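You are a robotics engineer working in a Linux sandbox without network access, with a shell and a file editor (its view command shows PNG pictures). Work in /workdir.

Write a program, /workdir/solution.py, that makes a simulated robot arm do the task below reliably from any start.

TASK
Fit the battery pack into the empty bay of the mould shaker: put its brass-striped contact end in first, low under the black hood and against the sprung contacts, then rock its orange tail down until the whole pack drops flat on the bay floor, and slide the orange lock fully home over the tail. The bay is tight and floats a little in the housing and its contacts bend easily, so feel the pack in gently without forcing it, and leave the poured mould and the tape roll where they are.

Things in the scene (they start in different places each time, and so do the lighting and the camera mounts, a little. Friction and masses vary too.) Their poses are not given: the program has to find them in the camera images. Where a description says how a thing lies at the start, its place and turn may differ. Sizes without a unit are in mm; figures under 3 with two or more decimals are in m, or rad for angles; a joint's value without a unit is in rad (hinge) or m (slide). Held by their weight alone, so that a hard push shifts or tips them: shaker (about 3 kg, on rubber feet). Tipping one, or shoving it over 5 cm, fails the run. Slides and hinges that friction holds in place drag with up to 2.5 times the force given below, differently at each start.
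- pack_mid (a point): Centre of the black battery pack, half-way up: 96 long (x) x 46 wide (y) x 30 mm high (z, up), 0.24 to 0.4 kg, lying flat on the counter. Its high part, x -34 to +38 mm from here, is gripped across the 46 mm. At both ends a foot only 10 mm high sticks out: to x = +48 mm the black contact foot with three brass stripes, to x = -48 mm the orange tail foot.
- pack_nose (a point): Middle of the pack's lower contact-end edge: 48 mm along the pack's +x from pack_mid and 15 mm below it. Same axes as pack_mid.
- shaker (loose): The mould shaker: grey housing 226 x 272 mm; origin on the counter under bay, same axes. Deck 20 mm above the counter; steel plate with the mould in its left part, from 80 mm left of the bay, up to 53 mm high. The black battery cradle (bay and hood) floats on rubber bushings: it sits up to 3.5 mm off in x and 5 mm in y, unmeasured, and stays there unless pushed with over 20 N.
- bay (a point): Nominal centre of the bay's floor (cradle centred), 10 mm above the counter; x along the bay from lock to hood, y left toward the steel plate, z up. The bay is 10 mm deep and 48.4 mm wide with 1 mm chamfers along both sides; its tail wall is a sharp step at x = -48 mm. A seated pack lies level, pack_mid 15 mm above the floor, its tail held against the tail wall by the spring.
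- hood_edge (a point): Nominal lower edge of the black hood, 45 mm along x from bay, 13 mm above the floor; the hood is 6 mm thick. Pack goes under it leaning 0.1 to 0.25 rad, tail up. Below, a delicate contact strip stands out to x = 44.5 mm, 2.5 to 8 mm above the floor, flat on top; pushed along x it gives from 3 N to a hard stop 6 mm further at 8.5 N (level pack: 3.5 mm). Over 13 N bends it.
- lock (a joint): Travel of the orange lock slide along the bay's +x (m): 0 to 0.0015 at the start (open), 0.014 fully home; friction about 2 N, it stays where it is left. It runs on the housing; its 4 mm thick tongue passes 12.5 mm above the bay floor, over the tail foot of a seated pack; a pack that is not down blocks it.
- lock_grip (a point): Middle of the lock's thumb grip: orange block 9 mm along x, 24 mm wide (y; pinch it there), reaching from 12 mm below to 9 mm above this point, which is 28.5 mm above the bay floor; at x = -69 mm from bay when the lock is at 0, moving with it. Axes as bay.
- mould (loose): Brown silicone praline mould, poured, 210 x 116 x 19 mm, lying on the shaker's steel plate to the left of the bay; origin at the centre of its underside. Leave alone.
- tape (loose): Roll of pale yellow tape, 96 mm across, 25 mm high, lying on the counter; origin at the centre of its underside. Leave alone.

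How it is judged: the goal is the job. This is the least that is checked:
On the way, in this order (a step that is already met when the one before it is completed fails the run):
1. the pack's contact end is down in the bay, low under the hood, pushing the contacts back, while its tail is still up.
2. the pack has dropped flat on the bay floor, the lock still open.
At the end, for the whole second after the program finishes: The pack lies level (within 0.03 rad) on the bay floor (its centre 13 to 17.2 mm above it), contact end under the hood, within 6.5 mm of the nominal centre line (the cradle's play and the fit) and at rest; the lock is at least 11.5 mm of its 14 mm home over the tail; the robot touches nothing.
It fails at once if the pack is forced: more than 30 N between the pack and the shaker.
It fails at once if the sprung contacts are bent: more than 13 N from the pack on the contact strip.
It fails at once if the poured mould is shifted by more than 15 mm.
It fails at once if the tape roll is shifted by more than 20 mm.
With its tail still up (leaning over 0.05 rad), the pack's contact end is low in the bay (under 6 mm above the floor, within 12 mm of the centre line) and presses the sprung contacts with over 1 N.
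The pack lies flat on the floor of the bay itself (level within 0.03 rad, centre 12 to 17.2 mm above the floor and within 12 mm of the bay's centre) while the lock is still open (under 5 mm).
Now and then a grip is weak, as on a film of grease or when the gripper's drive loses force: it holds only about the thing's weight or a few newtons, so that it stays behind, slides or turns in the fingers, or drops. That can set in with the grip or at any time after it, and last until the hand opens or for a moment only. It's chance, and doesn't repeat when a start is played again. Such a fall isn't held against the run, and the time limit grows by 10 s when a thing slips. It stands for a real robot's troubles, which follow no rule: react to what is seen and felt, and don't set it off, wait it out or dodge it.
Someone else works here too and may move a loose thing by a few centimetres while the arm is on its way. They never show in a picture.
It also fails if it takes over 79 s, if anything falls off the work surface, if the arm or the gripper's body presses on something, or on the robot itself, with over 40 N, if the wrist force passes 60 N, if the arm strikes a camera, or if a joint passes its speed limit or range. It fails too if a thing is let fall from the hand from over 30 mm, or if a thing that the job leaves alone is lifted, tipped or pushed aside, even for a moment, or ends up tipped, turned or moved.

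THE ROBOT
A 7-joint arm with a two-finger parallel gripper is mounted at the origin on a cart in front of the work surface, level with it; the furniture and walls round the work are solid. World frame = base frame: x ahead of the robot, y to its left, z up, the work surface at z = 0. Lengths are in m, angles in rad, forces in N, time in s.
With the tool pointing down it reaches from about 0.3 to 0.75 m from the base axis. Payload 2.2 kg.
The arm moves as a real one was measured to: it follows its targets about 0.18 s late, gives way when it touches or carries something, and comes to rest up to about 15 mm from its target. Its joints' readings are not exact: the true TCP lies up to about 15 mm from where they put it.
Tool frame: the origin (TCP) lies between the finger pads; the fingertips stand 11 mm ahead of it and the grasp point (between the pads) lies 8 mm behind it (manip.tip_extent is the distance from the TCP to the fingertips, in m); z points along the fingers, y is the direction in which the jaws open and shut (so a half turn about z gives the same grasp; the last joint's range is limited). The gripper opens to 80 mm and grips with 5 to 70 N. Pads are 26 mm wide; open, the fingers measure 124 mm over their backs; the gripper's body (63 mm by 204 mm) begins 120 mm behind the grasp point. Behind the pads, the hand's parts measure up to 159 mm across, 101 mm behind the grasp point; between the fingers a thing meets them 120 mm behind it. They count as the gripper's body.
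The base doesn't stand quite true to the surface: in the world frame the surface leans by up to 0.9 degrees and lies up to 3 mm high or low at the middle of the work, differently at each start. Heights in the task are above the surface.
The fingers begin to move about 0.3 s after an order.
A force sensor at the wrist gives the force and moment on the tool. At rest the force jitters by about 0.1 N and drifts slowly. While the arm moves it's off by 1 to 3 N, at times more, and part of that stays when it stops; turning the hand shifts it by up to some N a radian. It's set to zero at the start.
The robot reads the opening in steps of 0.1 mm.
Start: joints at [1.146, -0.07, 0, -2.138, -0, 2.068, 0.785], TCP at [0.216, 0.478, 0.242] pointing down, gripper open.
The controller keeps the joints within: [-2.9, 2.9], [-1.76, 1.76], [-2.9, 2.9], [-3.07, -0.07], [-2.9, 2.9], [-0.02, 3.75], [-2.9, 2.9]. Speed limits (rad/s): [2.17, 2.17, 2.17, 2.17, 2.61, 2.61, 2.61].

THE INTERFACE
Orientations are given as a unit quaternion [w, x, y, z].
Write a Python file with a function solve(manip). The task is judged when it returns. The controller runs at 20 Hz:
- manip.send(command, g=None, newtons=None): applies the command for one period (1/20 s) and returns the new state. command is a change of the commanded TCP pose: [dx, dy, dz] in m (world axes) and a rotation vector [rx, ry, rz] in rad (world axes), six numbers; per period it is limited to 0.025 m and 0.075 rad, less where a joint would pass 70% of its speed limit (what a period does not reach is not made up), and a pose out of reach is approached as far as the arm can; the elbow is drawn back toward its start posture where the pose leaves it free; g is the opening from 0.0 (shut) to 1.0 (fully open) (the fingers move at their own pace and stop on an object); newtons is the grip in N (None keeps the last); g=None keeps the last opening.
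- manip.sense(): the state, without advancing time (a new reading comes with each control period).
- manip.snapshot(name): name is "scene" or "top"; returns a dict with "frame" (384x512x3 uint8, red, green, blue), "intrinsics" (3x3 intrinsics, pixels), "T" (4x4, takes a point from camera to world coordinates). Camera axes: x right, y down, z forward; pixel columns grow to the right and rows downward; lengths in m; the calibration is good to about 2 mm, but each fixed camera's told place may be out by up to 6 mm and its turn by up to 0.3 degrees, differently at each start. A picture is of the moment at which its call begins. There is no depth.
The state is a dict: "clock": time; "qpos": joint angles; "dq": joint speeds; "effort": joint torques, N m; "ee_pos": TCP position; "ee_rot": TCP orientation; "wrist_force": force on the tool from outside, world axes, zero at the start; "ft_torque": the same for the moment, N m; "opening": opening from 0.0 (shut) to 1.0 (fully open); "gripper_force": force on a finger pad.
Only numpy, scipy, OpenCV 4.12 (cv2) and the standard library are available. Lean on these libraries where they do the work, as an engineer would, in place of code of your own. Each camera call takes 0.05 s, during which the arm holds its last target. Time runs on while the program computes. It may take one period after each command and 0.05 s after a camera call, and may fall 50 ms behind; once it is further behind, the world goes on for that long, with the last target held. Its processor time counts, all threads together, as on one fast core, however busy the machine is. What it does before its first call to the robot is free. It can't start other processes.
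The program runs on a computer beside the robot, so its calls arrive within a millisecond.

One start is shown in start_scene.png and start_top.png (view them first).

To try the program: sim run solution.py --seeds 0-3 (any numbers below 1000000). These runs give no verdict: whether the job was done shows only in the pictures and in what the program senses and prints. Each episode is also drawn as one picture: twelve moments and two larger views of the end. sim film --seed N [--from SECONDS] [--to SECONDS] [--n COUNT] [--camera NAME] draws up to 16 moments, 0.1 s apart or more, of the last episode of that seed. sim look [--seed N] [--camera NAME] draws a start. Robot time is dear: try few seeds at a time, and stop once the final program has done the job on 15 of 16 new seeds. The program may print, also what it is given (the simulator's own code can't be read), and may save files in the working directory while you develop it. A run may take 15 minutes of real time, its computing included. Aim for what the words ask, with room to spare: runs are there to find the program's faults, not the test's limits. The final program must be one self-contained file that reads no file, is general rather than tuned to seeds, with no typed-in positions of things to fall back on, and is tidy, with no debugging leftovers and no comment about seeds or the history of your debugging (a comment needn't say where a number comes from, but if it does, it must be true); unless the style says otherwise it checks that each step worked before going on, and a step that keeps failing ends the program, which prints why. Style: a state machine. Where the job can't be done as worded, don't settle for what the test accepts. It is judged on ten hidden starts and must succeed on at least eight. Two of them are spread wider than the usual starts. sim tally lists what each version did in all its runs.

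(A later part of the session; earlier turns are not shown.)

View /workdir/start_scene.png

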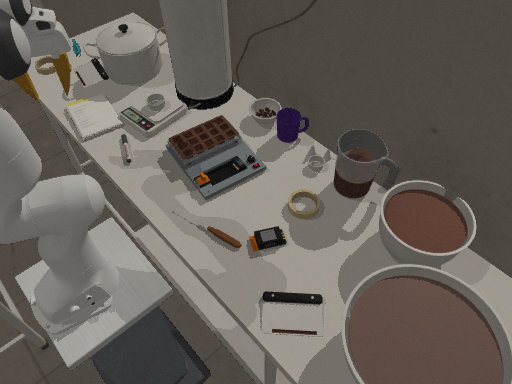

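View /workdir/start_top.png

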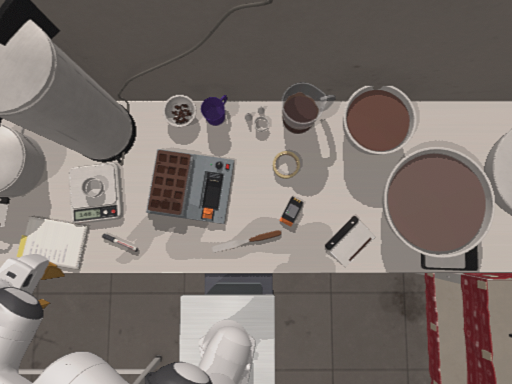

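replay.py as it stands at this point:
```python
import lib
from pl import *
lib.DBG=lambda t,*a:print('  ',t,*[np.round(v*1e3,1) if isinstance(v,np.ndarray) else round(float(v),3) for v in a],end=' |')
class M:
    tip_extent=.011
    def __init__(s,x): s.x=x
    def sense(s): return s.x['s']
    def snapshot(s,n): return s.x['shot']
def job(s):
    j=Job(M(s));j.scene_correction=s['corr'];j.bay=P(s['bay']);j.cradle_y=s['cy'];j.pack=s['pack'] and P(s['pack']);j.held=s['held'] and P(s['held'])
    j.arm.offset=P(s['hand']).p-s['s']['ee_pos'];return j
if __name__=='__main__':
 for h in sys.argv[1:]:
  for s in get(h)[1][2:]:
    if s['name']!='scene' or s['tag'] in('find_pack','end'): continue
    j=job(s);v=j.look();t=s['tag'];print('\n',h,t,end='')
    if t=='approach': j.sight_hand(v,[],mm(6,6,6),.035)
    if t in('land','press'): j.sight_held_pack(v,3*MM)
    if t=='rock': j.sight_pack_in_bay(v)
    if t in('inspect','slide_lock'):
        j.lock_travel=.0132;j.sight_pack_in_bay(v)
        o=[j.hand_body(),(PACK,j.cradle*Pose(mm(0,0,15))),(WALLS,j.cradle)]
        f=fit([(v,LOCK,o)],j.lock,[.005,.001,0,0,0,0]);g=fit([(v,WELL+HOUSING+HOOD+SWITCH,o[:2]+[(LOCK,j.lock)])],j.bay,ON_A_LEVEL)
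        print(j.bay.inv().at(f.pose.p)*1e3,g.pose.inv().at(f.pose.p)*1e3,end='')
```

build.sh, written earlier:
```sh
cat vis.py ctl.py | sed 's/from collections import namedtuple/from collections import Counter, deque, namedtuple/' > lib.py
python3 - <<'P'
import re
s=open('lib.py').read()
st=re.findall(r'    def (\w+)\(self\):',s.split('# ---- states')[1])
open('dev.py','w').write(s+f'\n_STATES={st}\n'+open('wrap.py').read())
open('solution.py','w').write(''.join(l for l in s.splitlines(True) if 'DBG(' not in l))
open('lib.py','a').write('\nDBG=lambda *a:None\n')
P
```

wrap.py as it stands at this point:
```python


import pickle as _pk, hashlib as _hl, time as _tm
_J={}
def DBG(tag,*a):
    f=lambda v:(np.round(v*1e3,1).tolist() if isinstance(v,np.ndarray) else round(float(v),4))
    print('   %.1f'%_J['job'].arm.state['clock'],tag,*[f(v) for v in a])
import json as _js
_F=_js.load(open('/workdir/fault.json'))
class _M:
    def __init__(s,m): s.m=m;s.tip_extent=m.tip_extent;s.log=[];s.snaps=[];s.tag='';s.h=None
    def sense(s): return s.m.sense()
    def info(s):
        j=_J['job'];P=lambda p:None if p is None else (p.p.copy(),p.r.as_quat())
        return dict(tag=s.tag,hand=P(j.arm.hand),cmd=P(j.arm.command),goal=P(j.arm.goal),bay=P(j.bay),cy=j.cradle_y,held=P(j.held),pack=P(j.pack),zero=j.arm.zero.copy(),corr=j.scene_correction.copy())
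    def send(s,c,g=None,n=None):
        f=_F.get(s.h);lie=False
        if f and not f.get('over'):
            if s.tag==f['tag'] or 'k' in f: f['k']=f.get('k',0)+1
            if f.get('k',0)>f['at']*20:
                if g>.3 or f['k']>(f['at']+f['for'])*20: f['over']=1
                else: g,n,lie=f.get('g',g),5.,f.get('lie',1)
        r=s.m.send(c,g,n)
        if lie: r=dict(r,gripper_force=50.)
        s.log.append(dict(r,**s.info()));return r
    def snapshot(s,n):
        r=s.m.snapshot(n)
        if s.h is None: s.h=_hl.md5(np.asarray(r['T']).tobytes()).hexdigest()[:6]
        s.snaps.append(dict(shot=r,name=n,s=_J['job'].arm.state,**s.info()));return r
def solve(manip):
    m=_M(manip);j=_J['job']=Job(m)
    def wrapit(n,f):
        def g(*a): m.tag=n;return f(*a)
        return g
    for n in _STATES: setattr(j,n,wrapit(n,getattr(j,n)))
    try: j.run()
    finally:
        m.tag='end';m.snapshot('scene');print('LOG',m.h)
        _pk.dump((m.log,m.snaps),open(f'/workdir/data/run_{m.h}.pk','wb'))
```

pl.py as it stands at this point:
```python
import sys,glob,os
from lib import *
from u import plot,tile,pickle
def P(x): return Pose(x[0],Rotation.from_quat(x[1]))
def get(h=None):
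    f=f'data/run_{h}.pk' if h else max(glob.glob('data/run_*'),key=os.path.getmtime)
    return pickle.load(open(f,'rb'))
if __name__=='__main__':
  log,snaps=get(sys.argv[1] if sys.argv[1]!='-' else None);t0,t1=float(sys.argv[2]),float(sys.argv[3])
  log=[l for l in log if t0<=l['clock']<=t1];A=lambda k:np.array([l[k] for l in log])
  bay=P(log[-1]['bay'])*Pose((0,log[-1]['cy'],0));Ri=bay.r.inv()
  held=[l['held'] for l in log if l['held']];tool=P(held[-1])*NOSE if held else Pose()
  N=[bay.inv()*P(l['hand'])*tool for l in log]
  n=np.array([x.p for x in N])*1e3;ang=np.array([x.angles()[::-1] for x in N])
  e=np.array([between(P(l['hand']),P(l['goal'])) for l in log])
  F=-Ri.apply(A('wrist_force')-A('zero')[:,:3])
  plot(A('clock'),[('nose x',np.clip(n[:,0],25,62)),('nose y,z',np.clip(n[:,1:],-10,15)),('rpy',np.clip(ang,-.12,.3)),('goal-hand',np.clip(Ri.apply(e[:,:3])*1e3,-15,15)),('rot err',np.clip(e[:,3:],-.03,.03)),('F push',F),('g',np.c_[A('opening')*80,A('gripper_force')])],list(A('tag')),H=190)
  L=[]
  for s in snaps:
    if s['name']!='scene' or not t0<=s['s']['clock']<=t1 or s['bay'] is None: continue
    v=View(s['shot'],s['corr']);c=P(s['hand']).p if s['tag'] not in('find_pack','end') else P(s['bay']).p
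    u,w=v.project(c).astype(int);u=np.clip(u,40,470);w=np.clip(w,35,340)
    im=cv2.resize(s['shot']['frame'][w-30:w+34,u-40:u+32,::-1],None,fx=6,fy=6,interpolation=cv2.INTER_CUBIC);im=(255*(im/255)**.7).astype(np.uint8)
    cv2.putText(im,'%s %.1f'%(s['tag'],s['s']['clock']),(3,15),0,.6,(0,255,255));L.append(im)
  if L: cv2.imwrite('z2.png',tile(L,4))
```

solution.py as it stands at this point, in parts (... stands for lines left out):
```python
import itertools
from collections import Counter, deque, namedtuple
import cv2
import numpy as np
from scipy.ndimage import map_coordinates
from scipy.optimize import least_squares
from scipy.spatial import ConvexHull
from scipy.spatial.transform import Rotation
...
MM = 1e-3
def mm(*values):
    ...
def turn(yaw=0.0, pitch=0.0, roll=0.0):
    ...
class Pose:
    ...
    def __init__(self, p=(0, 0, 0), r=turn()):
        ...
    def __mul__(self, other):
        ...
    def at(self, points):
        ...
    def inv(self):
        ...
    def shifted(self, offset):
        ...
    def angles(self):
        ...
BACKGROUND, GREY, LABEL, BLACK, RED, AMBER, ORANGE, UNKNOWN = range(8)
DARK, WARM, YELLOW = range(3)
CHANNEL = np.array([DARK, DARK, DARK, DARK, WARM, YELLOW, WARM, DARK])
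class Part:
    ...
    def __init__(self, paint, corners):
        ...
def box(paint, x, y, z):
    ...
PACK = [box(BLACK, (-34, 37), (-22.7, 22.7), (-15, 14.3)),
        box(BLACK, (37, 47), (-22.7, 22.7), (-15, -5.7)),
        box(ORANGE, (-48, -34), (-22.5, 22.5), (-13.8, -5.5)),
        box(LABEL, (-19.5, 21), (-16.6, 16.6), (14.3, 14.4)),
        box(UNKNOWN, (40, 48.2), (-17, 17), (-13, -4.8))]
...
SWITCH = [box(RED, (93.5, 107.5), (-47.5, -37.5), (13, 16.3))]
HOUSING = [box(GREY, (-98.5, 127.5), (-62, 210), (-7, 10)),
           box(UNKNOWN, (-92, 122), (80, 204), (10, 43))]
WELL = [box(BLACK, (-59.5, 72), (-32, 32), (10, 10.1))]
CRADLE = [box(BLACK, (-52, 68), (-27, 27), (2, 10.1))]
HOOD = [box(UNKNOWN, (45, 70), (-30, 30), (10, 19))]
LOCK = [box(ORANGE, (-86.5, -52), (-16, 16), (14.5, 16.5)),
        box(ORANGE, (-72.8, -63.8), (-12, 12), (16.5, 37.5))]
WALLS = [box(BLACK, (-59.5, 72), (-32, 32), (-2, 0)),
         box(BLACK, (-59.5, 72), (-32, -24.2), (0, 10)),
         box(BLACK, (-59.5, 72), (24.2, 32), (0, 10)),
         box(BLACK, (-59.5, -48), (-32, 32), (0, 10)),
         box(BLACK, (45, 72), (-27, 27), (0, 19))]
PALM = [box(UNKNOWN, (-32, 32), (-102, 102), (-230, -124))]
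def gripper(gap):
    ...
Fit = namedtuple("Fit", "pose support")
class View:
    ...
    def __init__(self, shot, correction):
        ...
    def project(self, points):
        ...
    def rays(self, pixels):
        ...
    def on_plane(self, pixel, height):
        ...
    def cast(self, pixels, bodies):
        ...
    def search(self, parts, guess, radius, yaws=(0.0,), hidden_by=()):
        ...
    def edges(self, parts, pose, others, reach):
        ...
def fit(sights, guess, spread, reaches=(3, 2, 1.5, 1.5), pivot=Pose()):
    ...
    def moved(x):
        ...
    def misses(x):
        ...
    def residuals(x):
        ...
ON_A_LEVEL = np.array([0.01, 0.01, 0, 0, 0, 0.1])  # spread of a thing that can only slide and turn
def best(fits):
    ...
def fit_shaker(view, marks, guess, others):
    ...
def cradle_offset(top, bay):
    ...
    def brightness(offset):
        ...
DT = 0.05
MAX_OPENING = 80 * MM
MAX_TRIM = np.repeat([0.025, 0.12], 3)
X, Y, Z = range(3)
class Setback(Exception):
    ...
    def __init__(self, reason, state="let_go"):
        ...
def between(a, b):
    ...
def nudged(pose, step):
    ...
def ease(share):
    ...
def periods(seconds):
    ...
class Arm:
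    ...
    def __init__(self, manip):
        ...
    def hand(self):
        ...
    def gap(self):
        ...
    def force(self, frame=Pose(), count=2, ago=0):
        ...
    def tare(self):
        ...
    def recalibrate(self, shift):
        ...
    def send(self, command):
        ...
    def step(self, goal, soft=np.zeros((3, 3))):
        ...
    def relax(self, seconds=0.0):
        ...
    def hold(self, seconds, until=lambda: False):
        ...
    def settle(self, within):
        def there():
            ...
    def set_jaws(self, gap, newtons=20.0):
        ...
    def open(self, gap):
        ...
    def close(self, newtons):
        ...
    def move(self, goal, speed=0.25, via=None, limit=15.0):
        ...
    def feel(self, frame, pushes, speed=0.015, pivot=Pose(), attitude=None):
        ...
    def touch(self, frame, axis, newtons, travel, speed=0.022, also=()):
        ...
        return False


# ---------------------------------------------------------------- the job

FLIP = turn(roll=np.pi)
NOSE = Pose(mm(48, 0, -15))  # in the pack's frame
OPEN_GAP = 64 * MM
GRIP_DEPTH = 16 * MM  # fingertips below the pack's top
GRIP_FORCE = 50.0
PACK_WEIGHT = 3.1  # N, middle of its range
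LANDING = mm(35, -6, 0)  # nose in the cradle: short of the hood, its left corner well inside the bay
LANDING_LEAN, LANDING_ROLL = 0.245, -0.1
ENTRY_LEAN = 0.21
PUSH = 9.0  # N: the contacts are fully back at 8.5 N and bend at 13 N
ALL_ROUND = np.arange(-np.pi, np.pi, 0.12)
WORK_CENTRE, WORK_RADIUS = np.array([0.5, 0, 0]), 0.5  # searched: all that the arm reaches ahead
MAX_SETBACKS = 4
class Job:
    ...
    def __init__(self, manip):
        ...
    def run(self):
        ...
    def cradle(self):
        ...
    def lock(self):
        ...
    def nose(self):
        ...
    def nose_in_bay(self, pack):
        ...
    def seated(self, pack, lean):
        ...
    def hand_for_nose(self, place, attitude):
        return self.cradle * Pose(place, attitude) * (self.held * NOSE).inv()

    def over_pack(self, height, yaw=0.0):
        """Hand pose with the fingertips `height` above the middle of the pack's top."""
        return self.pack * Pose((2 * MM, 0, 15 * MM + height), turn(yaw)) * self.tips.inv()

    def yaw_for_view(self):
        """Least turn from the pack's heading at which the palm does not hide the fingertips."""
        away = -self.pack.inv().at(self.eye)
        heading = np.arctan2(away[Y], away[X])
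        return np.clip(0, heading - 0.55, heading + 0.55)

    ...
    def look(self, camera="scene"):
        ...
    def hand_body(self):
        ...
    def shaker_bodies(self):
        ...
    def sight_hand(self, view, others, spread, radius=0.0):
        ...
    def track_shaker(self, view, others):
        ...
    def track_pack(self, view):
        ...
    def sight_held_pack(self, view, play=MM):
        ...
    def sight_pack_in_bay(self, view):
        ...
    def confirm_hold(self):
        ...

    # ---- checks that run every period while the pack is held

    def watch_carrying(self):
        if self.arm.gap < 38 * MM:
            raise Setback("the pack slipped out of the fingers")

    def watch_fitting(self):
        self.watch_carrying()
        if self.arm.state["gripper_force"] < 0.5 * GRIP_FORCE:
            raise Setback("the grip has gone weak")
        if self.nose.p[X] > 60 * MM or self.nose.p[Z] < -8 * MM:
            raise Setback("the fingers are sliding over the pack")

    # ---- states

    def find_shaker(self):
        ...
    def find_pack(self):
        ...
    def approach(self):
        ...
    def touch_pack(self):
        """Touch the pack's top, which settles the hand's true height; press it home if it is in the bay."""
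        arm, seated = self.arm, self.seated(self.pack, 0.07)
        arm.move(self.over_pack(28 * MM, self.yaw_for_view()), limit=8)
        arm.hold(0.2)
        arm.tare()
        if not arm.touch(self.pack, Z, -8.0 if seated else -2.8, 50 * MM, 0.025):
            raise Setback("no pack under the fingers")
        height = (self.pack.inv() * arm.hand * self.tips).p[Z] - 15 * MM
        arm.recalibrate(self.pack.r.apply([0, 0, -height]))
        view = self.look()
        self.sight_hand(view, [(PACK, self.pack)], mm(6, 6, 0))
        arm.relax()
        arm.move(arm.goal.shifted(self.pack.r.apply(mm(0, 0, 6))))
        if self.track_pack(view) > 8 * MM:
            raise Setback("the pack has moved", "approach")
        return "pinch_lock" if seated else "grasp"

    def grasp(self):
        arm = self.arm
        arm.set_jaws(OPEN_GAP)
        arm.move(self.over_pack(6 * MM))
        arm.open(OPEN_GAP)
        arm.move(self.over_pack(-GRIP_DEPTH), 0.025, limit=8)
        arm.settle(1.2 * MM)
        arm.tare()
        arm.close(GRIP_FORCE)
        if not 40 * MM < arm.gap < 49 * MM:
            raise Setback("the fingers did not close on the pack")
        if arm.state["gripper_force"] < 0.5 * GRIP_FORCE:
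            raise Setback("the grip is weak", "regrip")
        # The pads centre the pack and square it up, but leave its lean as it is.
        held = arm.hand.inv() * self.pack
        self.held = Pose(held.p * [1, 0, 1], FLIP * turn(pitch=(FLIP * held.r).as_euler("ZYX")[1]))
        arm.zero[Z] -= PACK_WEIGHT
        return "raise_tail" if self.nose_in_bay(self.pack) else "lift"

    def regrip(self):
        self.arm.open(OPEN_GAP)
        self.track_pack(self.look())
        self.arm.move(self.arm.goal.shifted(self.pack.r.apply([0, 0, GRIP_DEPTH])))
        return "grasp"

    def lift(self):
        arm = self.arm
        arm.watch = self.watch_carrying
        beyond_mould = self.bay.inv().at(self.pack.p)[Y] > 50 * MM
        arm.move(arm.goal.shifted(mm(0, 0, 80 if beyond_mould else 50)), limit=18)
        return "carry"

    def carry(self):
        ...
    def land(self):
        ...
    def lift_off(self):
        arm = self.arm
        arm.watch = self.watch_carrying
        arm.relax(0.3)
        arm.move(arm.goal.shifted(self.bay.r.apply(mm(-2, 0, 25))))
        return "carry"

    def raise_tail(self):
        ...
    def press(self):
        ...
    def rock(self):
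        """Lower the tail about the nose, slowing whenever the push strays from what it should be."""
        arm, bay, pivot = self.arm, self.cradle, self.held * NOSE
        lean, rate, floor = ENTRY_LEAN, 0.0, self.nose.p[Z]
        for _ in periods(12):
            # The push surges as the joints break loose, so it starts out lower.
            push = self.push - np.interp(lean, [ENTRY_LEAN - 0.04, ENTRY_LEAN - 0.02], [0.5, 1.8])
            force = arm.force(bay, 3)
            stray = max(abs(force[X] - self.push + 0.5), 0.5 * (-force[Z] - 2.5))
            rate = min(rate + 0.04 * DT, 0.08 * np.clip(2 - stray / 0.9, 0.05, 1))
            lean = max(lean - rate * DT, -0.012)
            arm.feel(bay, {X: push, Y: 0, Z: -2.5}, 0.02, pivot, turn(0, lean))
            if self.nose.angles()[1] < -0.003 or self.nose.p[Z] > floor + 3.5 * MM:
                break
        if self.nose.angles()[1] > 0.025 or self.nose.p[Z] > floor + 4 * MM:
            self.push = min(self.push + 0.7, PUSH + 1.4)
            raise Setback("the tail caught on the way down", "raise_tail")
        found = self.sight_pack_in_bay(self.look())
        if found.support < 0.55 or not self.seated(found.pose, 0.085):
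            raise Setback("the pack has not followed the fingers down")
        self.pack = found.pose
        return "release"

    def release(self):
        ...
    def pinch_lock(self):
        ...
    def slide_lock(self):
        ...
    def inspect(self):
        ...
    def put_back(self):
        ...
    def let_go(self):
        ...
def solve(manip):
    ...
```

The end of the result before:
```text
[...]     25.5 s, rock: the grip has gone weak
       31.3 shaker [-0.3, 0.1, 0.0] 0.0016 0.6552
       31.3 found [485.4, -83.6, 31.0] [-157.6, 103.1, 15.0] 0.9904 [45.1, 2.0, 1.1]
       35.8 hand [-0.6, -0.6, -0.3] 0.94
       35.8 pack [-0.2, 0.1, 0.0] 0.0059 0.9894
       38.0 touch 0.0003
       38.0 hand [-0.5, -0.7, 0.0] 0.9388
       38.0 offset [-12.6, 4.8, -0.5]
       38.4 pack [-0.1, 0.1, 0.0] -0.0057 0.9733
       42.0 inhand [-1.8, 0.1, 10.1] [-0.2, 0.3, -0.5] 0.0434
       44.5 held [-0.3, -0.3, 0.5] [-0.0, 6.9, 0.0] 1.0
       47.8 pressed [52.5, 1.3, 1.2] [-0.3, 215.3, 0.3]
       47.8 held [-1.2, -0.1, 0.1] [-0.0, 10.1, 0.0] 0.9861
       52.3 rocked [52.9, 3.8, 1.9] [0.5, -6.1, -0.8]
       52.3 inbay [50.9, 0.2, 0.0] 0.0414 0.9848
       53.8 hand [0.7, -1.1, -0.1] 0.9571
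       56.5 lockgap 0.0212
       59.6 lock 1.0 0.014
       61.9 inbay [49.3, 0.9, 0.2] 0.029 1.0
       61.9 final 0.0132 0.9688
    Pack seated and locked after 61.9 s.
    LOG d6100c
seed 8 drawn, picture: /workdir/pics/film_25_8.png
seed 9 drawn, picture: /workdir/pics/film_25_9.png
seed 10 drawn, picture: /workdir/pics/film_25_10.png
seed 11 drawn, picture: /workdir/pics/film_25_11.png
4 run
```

```bash
cd /workdir; python3 pl.py 29ce46 14 30; cp z2.png z3.png; python3 pl.py ed53e2 20 50
```

View /workdir/z3.png

View /workdir/z.png

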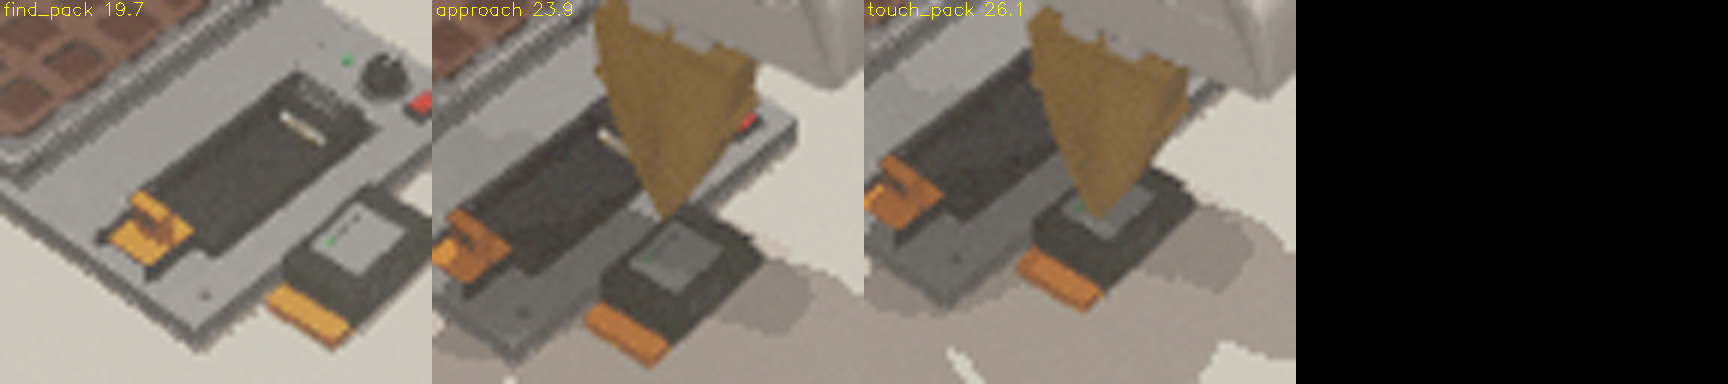

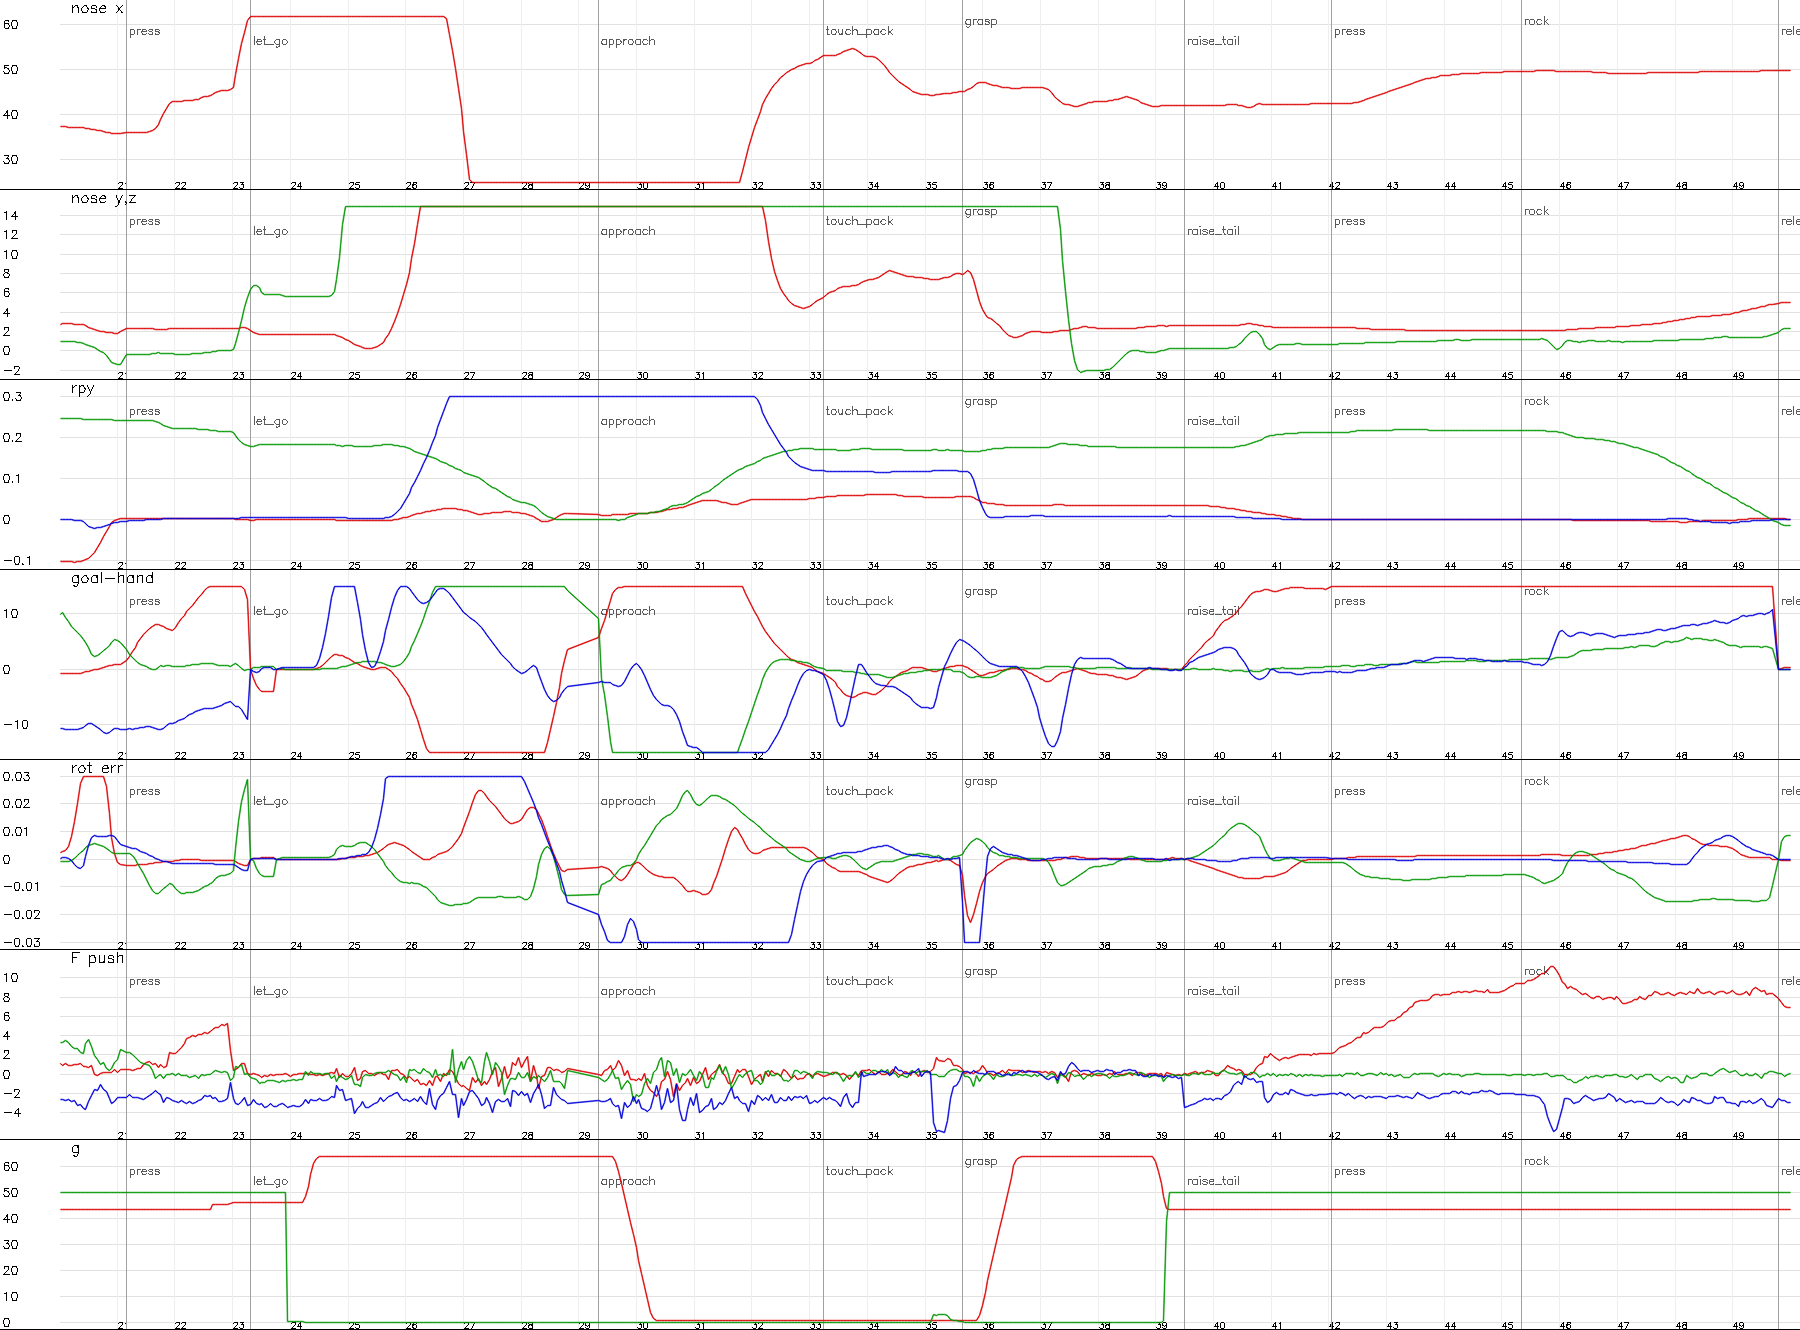

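```bash
cd /workdir; python3 - <<'E'
s=open('ctl.py').read()
s=s.replace("OPEN_GAP = 64 * MM","OPEN_GAP = 61 * MM")
s=s.replace("GRIP_DEPTH = 16 * MM  # fingertips below the pack's top\n","GRIP_DEPTH, SHALLOW_DEPTH = 16 * MM, 7 * MM  # fingertips below the pack's top\n")
s=s.replace('''    def yaw_for_view(self):''','''    def crowded_side(self):
        """Side of the lying pack (+1 left, -1 right, 0 neither) where a finger would land on the deck."""
        for side in (1, -1):
            corners = self.bay.inv().at(self.pack.at(mm([-14, 38 * side, -1], [18, 38 * side, -1])))
            if np.all((corners > mm(-100, -64, -50)) & (corners < mm(129, 212, 9.5)), axis=1).any():
                return side
        return 0

    def yaw_for_view(self):''')
s=s.replace('''        return "pinch_lock" if seated else "grasp"

    def grasp(self):
        arm = self.arm
        arm.set_jaws(OPEN_GAP)
        arm.move(self.over_pack(6 * MM))
        arm.open(OPEN_GAP)
        arm.move(self.over_pack(-GRIP_DEPTH), 0.025, limit=8)
        arm.settle(1.2 * MM)
        arm.tare()
        arm.close(GRIP_FORCE)
        if not 40 * MM < arm.gap < 49 * MM:
            raise Setback("the fingers did not close on the pack")
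        if arm.state["gripper_force"] < 0.5 * GRIP_FORCE:
            raise Setback("the grip is weak", "regrip")
''','''        if seated:
            return "pinch_lock"
        arm.set_jaws(OPEN_GAP)
        arm.move(self.over_pack(6 * MM))
        return "grasp"

    def grasp(self):
        arm, crowded = self.arm, self.crowded_side()
        arm.open(OPEN_GAP)
        arm.move(self.over_pack(-(SHALLOW_DEPTH if crowded else GRIP_DEPTH)), 0.015 if crowded else 0.025, limit=8)
        arm.settle(1.2 * MM)
        arm.tare()
        arm.close(GRIP_FORCE)
        if not 36 * MM < arm.gap < 49 * MM:
            raise Setback("the fingers did not close on the pack")
        if arm.state["gripper_force"] < 0.5 * GRIP_FORCE:
            raise Setback("the grip is weak", "regrip")
        if crowded:
            return "draw_clear"
''')
s=s.replace('''    def regrip(self):
        self.arm.open(OPEN_GAP)
        self.track_pack(self.look())
        self.arm.move(self.arm.goal.shifted(self.pack.r.apply([0, 0, GRIP_DEPTH])))
        return "grasp"
''','''    def draw_clear(self):
        """Held by its top edge, draw the pack away from the shaker to make room for a full grip."""
        away = self.pack.r.apply(mm(0, -25 * self.crowded_side(), 0))
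        self.arm.move(self.arm.goal.shifted(away + mm(0, 0, 2)), 0.04)
        self.arm.settle(2 * MM)
        self.pack = self.pack.shifted(away)
        return "regrip"

    def regrip(self):
        self.arm.open(OPEN_GAP)
        self.arm.relax()
        if self.track_pack(self.look()) > 5 * MM or self.crowded_side():
            self.arm.move(self.arm.goal.shifted(self.pack.r.apply(mm(0, 0, 25))))
            raise Setback("the pack is not between the fingers as it should be", "approach")
        return "grasp"
''')
s=s.replace(''' > 5 * MM or self.crowded_side():''',''' > 5 * MM:''')
s=s.replace('''        arm.watch = self.watch_carrying
        beyond_mould''','''        arm.watch = self.watch_grip
        beyond_mould''')
s=s.replace('''        DBG('weight', arm.force(count=5))
''','''        arm.watch = self.watch_carrying
''')
s=s.replace('''    def watch_fitting(self):
        self.watch_carrying()
        if self.arm.state["gripper_force"] < 0.5 * GRIP_FORCE:
            raise Setback("the grip has gone weak")
''','''    def watch_grip(self):
        self.watch_carrying()
        if self.arm.state["gripper_force"] < 0.5 * GRIP_FORCE:
            raise Setback("the grip has gone weak")

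    def watch_fitting(self):
        self.watch_grip()
''')
s=s.replace('''        for _ in periods(12):
            # The push surges as the joints break loose, so it starts out lower.
''','''        # The push surges as the joints break loose, so it starts out lower.
        for _ in periods(1.0):
            arm.feel(bay, {X: self.push - 2.5, Y: 0, Z: -2.0}, 0.02)
            if arm.force(bay, 3)[X] < self.push - 1.2:
                break
        for _ in periods(12):
''')
open('ctl.py','w').write(s)
s=open('wrap.py').read()
s=s.replace("    try: j.run()","""    if 1:
        rock=j.rock
        def rock2():
            f=_F.get(m.h,{})
            if 'short' in f and not f.get('done'):
                f['done']=1;j.held=j.held*NOSE*Pose(r=turn(pitch=-f['short']))*NOSE.inv();j.seated0=j.seated;j.seated=lambda *a:True
                try: return rock()
                finally: j.seated=j.seated0
            return rock()
        j.rock=rock2
    try: j.run()""").replace("if f and not f.get('over')","if f and 'tag' in f and not f.get('over')")
open('wrap.py','w').write(s)
E
cat > fault.json <<'E'
{"29ce46":{"tag":"carry","at":1.0,"for":0.4,"g":0.62},
 "ed53e2":{"tag":"carry","at":1.2,"for":0.4,"g":0.62},
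 "8fe7d7":{"tag":"land","at":2.0,"for":9,"g":0.575},
 "d6100c":{"short":0.07}}
E
sh build.sh; sim run dev.py --seeds 8-11 | grep -vE " (hand|pack|offset|touch|shaker) [-0\[]"
```

```text
seed 8: ran (61.22 s, 0.52 s of it while the program computed)
  peaks (forces smoothed over 0.04 s; joint_speed as a share of its limit): {'wrist_N': 9.22, 'joint_speed': 0.32}; upsets: ['pack was moved 16 mm at 3.2 s']
  printed:
       0.0 bay [534.9, 79.8, 10.0] 0.122 0.0008 0.9931 0.9751
       0.0 found [578.9, -207.7, 17.0] [-146.1, 0.0, 0.0] 1.0 [54.9, -304.2, -8.0]
       12.1 inhand [-1.9, -0.1, 9.8] [0.5, 1.7, -2.3] 0.0434
    14.9 s, carry: the pack slipped out of the fingers
       19.6 found [541.1, -6.7, 16.0] [113.5, 0.0, 0.0] 0.9471 [43.6, -87.8, -9.0]
       33.7 inhand [-2.6, 0.2, 10.0] [-0.9, 2.2, 0.8] 0.0434
       36.3 held [-0.8, -0.2, -1.2] [-0.0, -5.9, -0.0] 0.9861
       39.9 first [33.2, -6.8, 8.2] [0.1, 244.6, -103.1]
       41.5 wall [34.5, 1.4, 2.6] [3.4, 245.6, -100.8]
       42.5 floor [36.7, 1.4, 0.4] [-4.3, 243.9, 0.9]
       42.5 held [0.8, -0.3, 0.9] [-0.0, -16.9, 0.0] 0.9831
       45.5 pressed [50.0, 1.4, 0.7] [0.4, 211.0, 2.6]
       45.5 held [-0.7, -0.7, 1.2] [0.0, -3.1, 0.0] 1.0
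       50.4 rocked [51.0, 4.4, 1.4] [0.5, -5.2, -0.8]
       50.4 inbay [48.8, 0.3, 0.1] 0.0441 1.0
       54.5 lockgap 0.0213
       57.5 lock 1.0 0.0138
       59.8 inbay [44.9, 0.2, 0.6] 0.0708 0.9846
       59.8 final 0.0127 1.0
    Pack seated and locked after 59.8 s.
    LOG 29ce46
seed 9: ran (56.46 s, 0.86 s of it while the program computed)
  peaks (forces smoothed over 0.04 s; joint_speed as a share of its limit): {'wrist_N': 8.97, 'joint_speed': 0.37}; upsets: ['pack was moved 22 mm at 3.4 s']
  printed:
       0.0 bay [526.4, 6.6, 10.0] 0.1176 0.0023 0.875 0.9697
       0.0 found [618.4, -239.5, 14.5] [-340.2, 0.0, 0.0] 0.997 [105.6, -278.7, -10.5]
       11.9 inhand [-2.7, -0.5, 9.3] [0.0, 0.9, -3.4] 0.0434
    14.9 s, carry: the pack slipped out of the fingers
       19.6 found [532.7, -36.8, 35.3] [-42.5, 4.8, -15.1] 1.0 [48.5, -54.0, 10.1]
       30.7 inhand [-3.6, 0.0, 10.0] [0.1, 2.0, 0.2] 0.0433
       32.8 held [-0.8, -0.2, -0.1] [0.0, -5.4, 0.0] 1.0
       35.9 first [32.9, -6.4, 8.5] [1.0, 244.7, -101.9]
       37.9 wall [34.4, 1.3, 2.4] [-2.0, 245.3, -103.7]
       38.9 floor [37.5, 0.7, 0.6] [-4.0, 240.3, 1.2]
       38.9 held [0.6, -0.4, 0.5] [0.0, 1.5, 0.0] 0.9701
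       41.2 pressed [47.5, 0.6, 0.2] [2.0, 215.5, 0.8]
       41.2 held [-1.2, -0.8, 1.5] [-0.0, -0.7, 0.0] 0.9882
       45.7 rocked [48.6, 3.0, 1.5] [0.2, -4.6, 1.2]
       45.7 inbay [47.5, 0.4, 0.1] 0.0309 1.0
       49.7 lockgap 0.0212
       52.7 lock 1.0 0.0136
       55.0 inbay [46.9, 0.6, 0.1] 0.0107 1.0
       55.0 final 0.0124 1.0
    Pack seated and locked after 55.0 s.
    LOG ed53e2
seed 10: ran (57.86 s, 0.81 s of it while the program computed)
  peaks (forces smoothed over 0.04 s; joint_speed as a share of its limit): {'wrist_N': 9.95, 'joint_speed': 0.35}
  printed:
       0.0 bay [513.7, 10.5, 10.0] -0.124 0.0043 1.0 0.8932
       0.0 found [399.4, -288.0, 10.2] [-272.8, 0.0, 0.0] 0.9874 [-29.0, -321.7, -14.8]
       10.6 inhand [-2.5, -0.5, 9.6] [1.3, 3.7, -1.8] 0.0435
       14.1 held [-0.8, -0.2, 0.9] [0.0, -12.4, -0.0] 0.9851
       17.8 first [33.1, -6.3, 6.7] [0.3, 245.1, -100.4]
       19.6 wall [35.2, 3.7, 1.5] [7.6, 244.5, -99.6]
       20.6 floor [40.0, 3.3, 1.3] [-4.1, 244.6, 2.6]
       20.6 held [-0.3, -1.9, -3.5] [-0.0, -82.2, 0.0] 0.9623
    20.6 s, land: the pack has shifted in the fingers
       26.2 found [510.3, 15.8, 34.2] [-117.3, 182.0, 30.5] 1.0 [40.5, 1.4, 0.8]
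       36.5 inhand [-1.8, 0.1, 10.1] [-0.0, 0.3, 1.5] 0.0434
       39.0 held [-0.2, -0.5, 0.1] [-0.0, -17.2, 0.0] 1.0
       42.2 pressed [48.2, 0.5, 1.7] [-0.9, 214.9, -1.7]
       42.2 held [-1.3, -0.8, -0.1] [0.0, 5.2, -0.0] 1.0
       47.1 rocked [48.1, 3.9, 2.8] [0.2, -4.8, -1.1]
       47.1 inbay [46.0, 0.3, 0.0] 0.0345 1.0
       51.1 lockgap 0.0213
       54.2 lock 1.0 0.0136
       56.5 inbay [45.1, -0.6, 0.2] 0.023 1.0
       56.5 final 0.0128 0.8929
    Pack seated and locked after 56.5 s.
    LOG 8fe7d7
seed 11: ran (40.78 s, 0.38 s of it while the program computed)
  peaks (forces smoothed over 0.04 s; joint_speed as a share of its limit): {'wrist_N': 9.34, 'joint_speed': 0.34}
  printed:
       0.0 bay [486.3, -85.1, 10.0] -0.1695 0.0 0.7986 0.7586
       0.0 found [481.2, -326.3, 18.5] [124.9, 0.0, 0.0] 0.9968 [81.7, -224.7, -6.5]
       11.4 inhand [-2.4, -0.6, 9.6] [2.3, 2.0, -0.2] 0.0434
       14.6 held [-1.1, -0.1, -1.0] [0.0, -20.8, 0.0] 0.9697
       18.2 first [33.2, -6.4, 8.9] [-0.1, 244.8, -101.7]
       19.8 wall [34.1, 3.1, 3.4] [-2.4, 245.9, -100.6]
       20.8 floor [36.4, 2.6, 1.2] [-3.6, 242.8, 1.5]
       20.8 held [0.5, -0.8, -0.5] [-0.0, 5.7, -0.0] 1.0
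       23.9 pressed [53.0, 2.6, 0.6] [0.4, 212.5, 2.3]
       23.9 held [-0.9, -0.7, -0.1] [-0.0, 18.1, -0.0] 1.0
       29.9 rocked [54.2, 4.1, 1.2] [1.1, -6.2, -1.1]
       29.9 inbay [52.2, 0.5, 0.1] 0.096 0.9881
       34.0 lockgap 0.0212
       37.1 lock 1.0 0.014
       39.4 inbay [49.8, 0.6, 0.1] 0.0226 1.0
       39.4 final 0.0133 0.931
    Pack seated and locked after 39.4 s.
    LOG d6100c
seed 8 drawn, picture: /workdir/pics/film_29_8.png
seed 9 drawn, picture: /workdir/pics/film_29_9.png
seed 10 drawn, picture: /workdir/pics/film_29_10.png
seed 11 drawn, picture: /workdir/pics/film_29_11.png
4 run
```

```bash
cd /workdir; cat > t15.py <<'E'
from replay import *
lib.DBG=lambda *a:0
H=[f[9:-3] for f in sorted(glob.glob('data/run_*'))];rng=np.random.default_rng(0)
R={}
for h in H:
    for s in get(h)[1]:
        if s['tag'] in('rock','inspect'):
            j=job(s);v=j.look();j.lock_travel=.0132*(s['tag']=='inspect');sights=[(v,PACK,[j.hand_body(),*j.shaker_bodies()])]
            for sp in((1,.5),(2,1),(3,2)):
                f=best(fit(sights,j.cradle*Pose(mm(48,0,0),turn(pitch=l))*NOSE.inv(),[.004,sp[0]*MM,sp[1]*MM,0,.05,0],pivot=NOSE) for l in(0,.1,.2))
                R.setdefault((s['tag'],sp),[]).append(round(float(f.pose.angles()[1]),3))
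for k in R: print(k,R[k])
bad=[0,0];n=[0,0]
for h in H:
    S=get(h)[1]
    for tag,k in(('carry',0),('approach',1)):
        s=[s for s in S if s['tag']==tag][-1]
        for t in range(6):
            j=job(s);v=j.look();a=rng.uniform(0,6.3);d=np.r_[np.array([np.cos(a),np.sin(a)])*rng.uniform(.004,.05),0,0,0,rng.uniform(-.2,.2)*(t%2)]
            try:
                if k==0: true=j.bay;j.bay=nudged(true,d);j.track_shaker(v,[j.hand_body(),(PACK,j.arm.hand*j.held)]);e=between(true,j.bay)
                else: j.track_pack(v);true=j.pack;j.pack=nudged(true,d);j.track_pack(v);e=between(true,j.pack)
            except Setback as x: e=np.ones(6)
            n[k]+=1
            if np.linalg.norm(e[:3])>.002 or abs(e[5])>(.012,.03)[k]: bad[k]+=1;print(h,tag,(d*1e3).round(0),(e*1e3).round(1))
print(bad,n)
E
OMP_NUM_THREADS=1 python3 t15.py
```

```text
('rock', (1, 0.5)) [0.043, 0.058, 0.044, 0.078, 0.034, 0.035, 0.049, 0.008, -0.001, 0.096, 0.031]
('rock', (2, 1)) [0.049, 0.072, 0.037, 0.077, 0.034, 0.049, 0.064, 0.011, 0.007, 0.088, 0.025]
('rock', (3, 2)) [0.055, 0.078, 0.068, 0.115, 0.034, 0.021, 0.108, 0.012, 0.012, 0.084, 0.023]
('inspect', (1, 0.5)) [0.011, 0.043, 0.069, 0.044, 0.007, 0.023, 0.019, -0.021, 0.023, 0.01]
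('inspect', (2, 1)) [0.011, 0.025, 0.046, 0.046, -0.003, 0.032, 0.021, -0.007, 0.016, 0.003]
('inspect', (3, 2)) [0.011, 0.023, 0.066, 0.025, 0.038, 0.035, 0.021, -0.002, 0.014, 0.001]
16e8f9 approach [   4.  -14.    0.    0.    0. -179.] [  0.7  -0.5   0.    0.    0.  -31.3]
9ca460 carry [ 18. -18.   0.   0.   0.   0.] [-0.3 -2.2 -0.   0.   0.  -5.4]
9ca460 carry [   5.  -46.    0.    0.    0. -149.] [-0.3 -2.2  0.   0.   0.  -5.4]
9ca460 carry [6. 3. 0. 0. 0. 0.] [-0.3 -2.2  0.   0.   0.  -5.4]
9ca460 carry [ -18.  -20.    0.    0.    0. -135.] [-0.3 -2.2  0.   0.   0.  -5.4]
9ca460 carry [ -8. -17.   0.   0.   0.   0.] [-0.3 -2.2  0.   0.   0.  -5.5]
9ca460 carry [-27.   7.   0.   0.   0. 116.] [-0.3 -2.2  0.   0.   0.  -5.4]
a16c17 carry [40. -1.  0.  0.  0. -0.] [ 1.2 -2.   0.   0.   0.  -8.5]
a16c17 carry [ -39.   20.    0.    0.    0. -165.] [ 1.2 -2.   0.   0.   0.  -8.5]
a16c17 carry [-10. -39.   0.   0.   0.   0.] [ 1.2 -2.   0.   0.   0.  -8.5]
a16c17 carry [ -18.   36.    0.    0.    0. -110.] [ 1.2 -2.   0.   0.   0.  -8.5]
a16c17 carry [-15.  18.   0.   0.   0.   0.] [ 1.2 -2.   0.   0.   0.  -8.5]
a16c17 carry [  17.   15.    0.    0.    0. -200.] [ 1.2 -2.   0.   0.   0.  -8.6]
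aded68 carry [-7. -4.  0.  0.  0. -0.] [-0.3 -2.6  0.   0.   0.   0.3]
aded68 carry [ 23.  12.   0.   0.   0. -29.] [-0.3 -2.6  0.   0.   0.   0.3]
aded68 carry [-28.  14.   0.   0.   0.  -0.] [-0.3 -2.6 -0.   0.   0.   0.3]
aded68 carry [ 33. -14.   0.   0.   0. 130.] [-0.3 -2.6  0.   0.   0.   0.4]
aded68 carry [ 25. -18.   0.   0.   0.  -0.] [-0.3 -2.6 -0.   0.   0.   0.4]
aded68 carry [ -7. -29.   0.   0.   0. 130.] [-0.3 -2.6  0.   0.   0.   0.4]
[18, 1] [66, 66]
```

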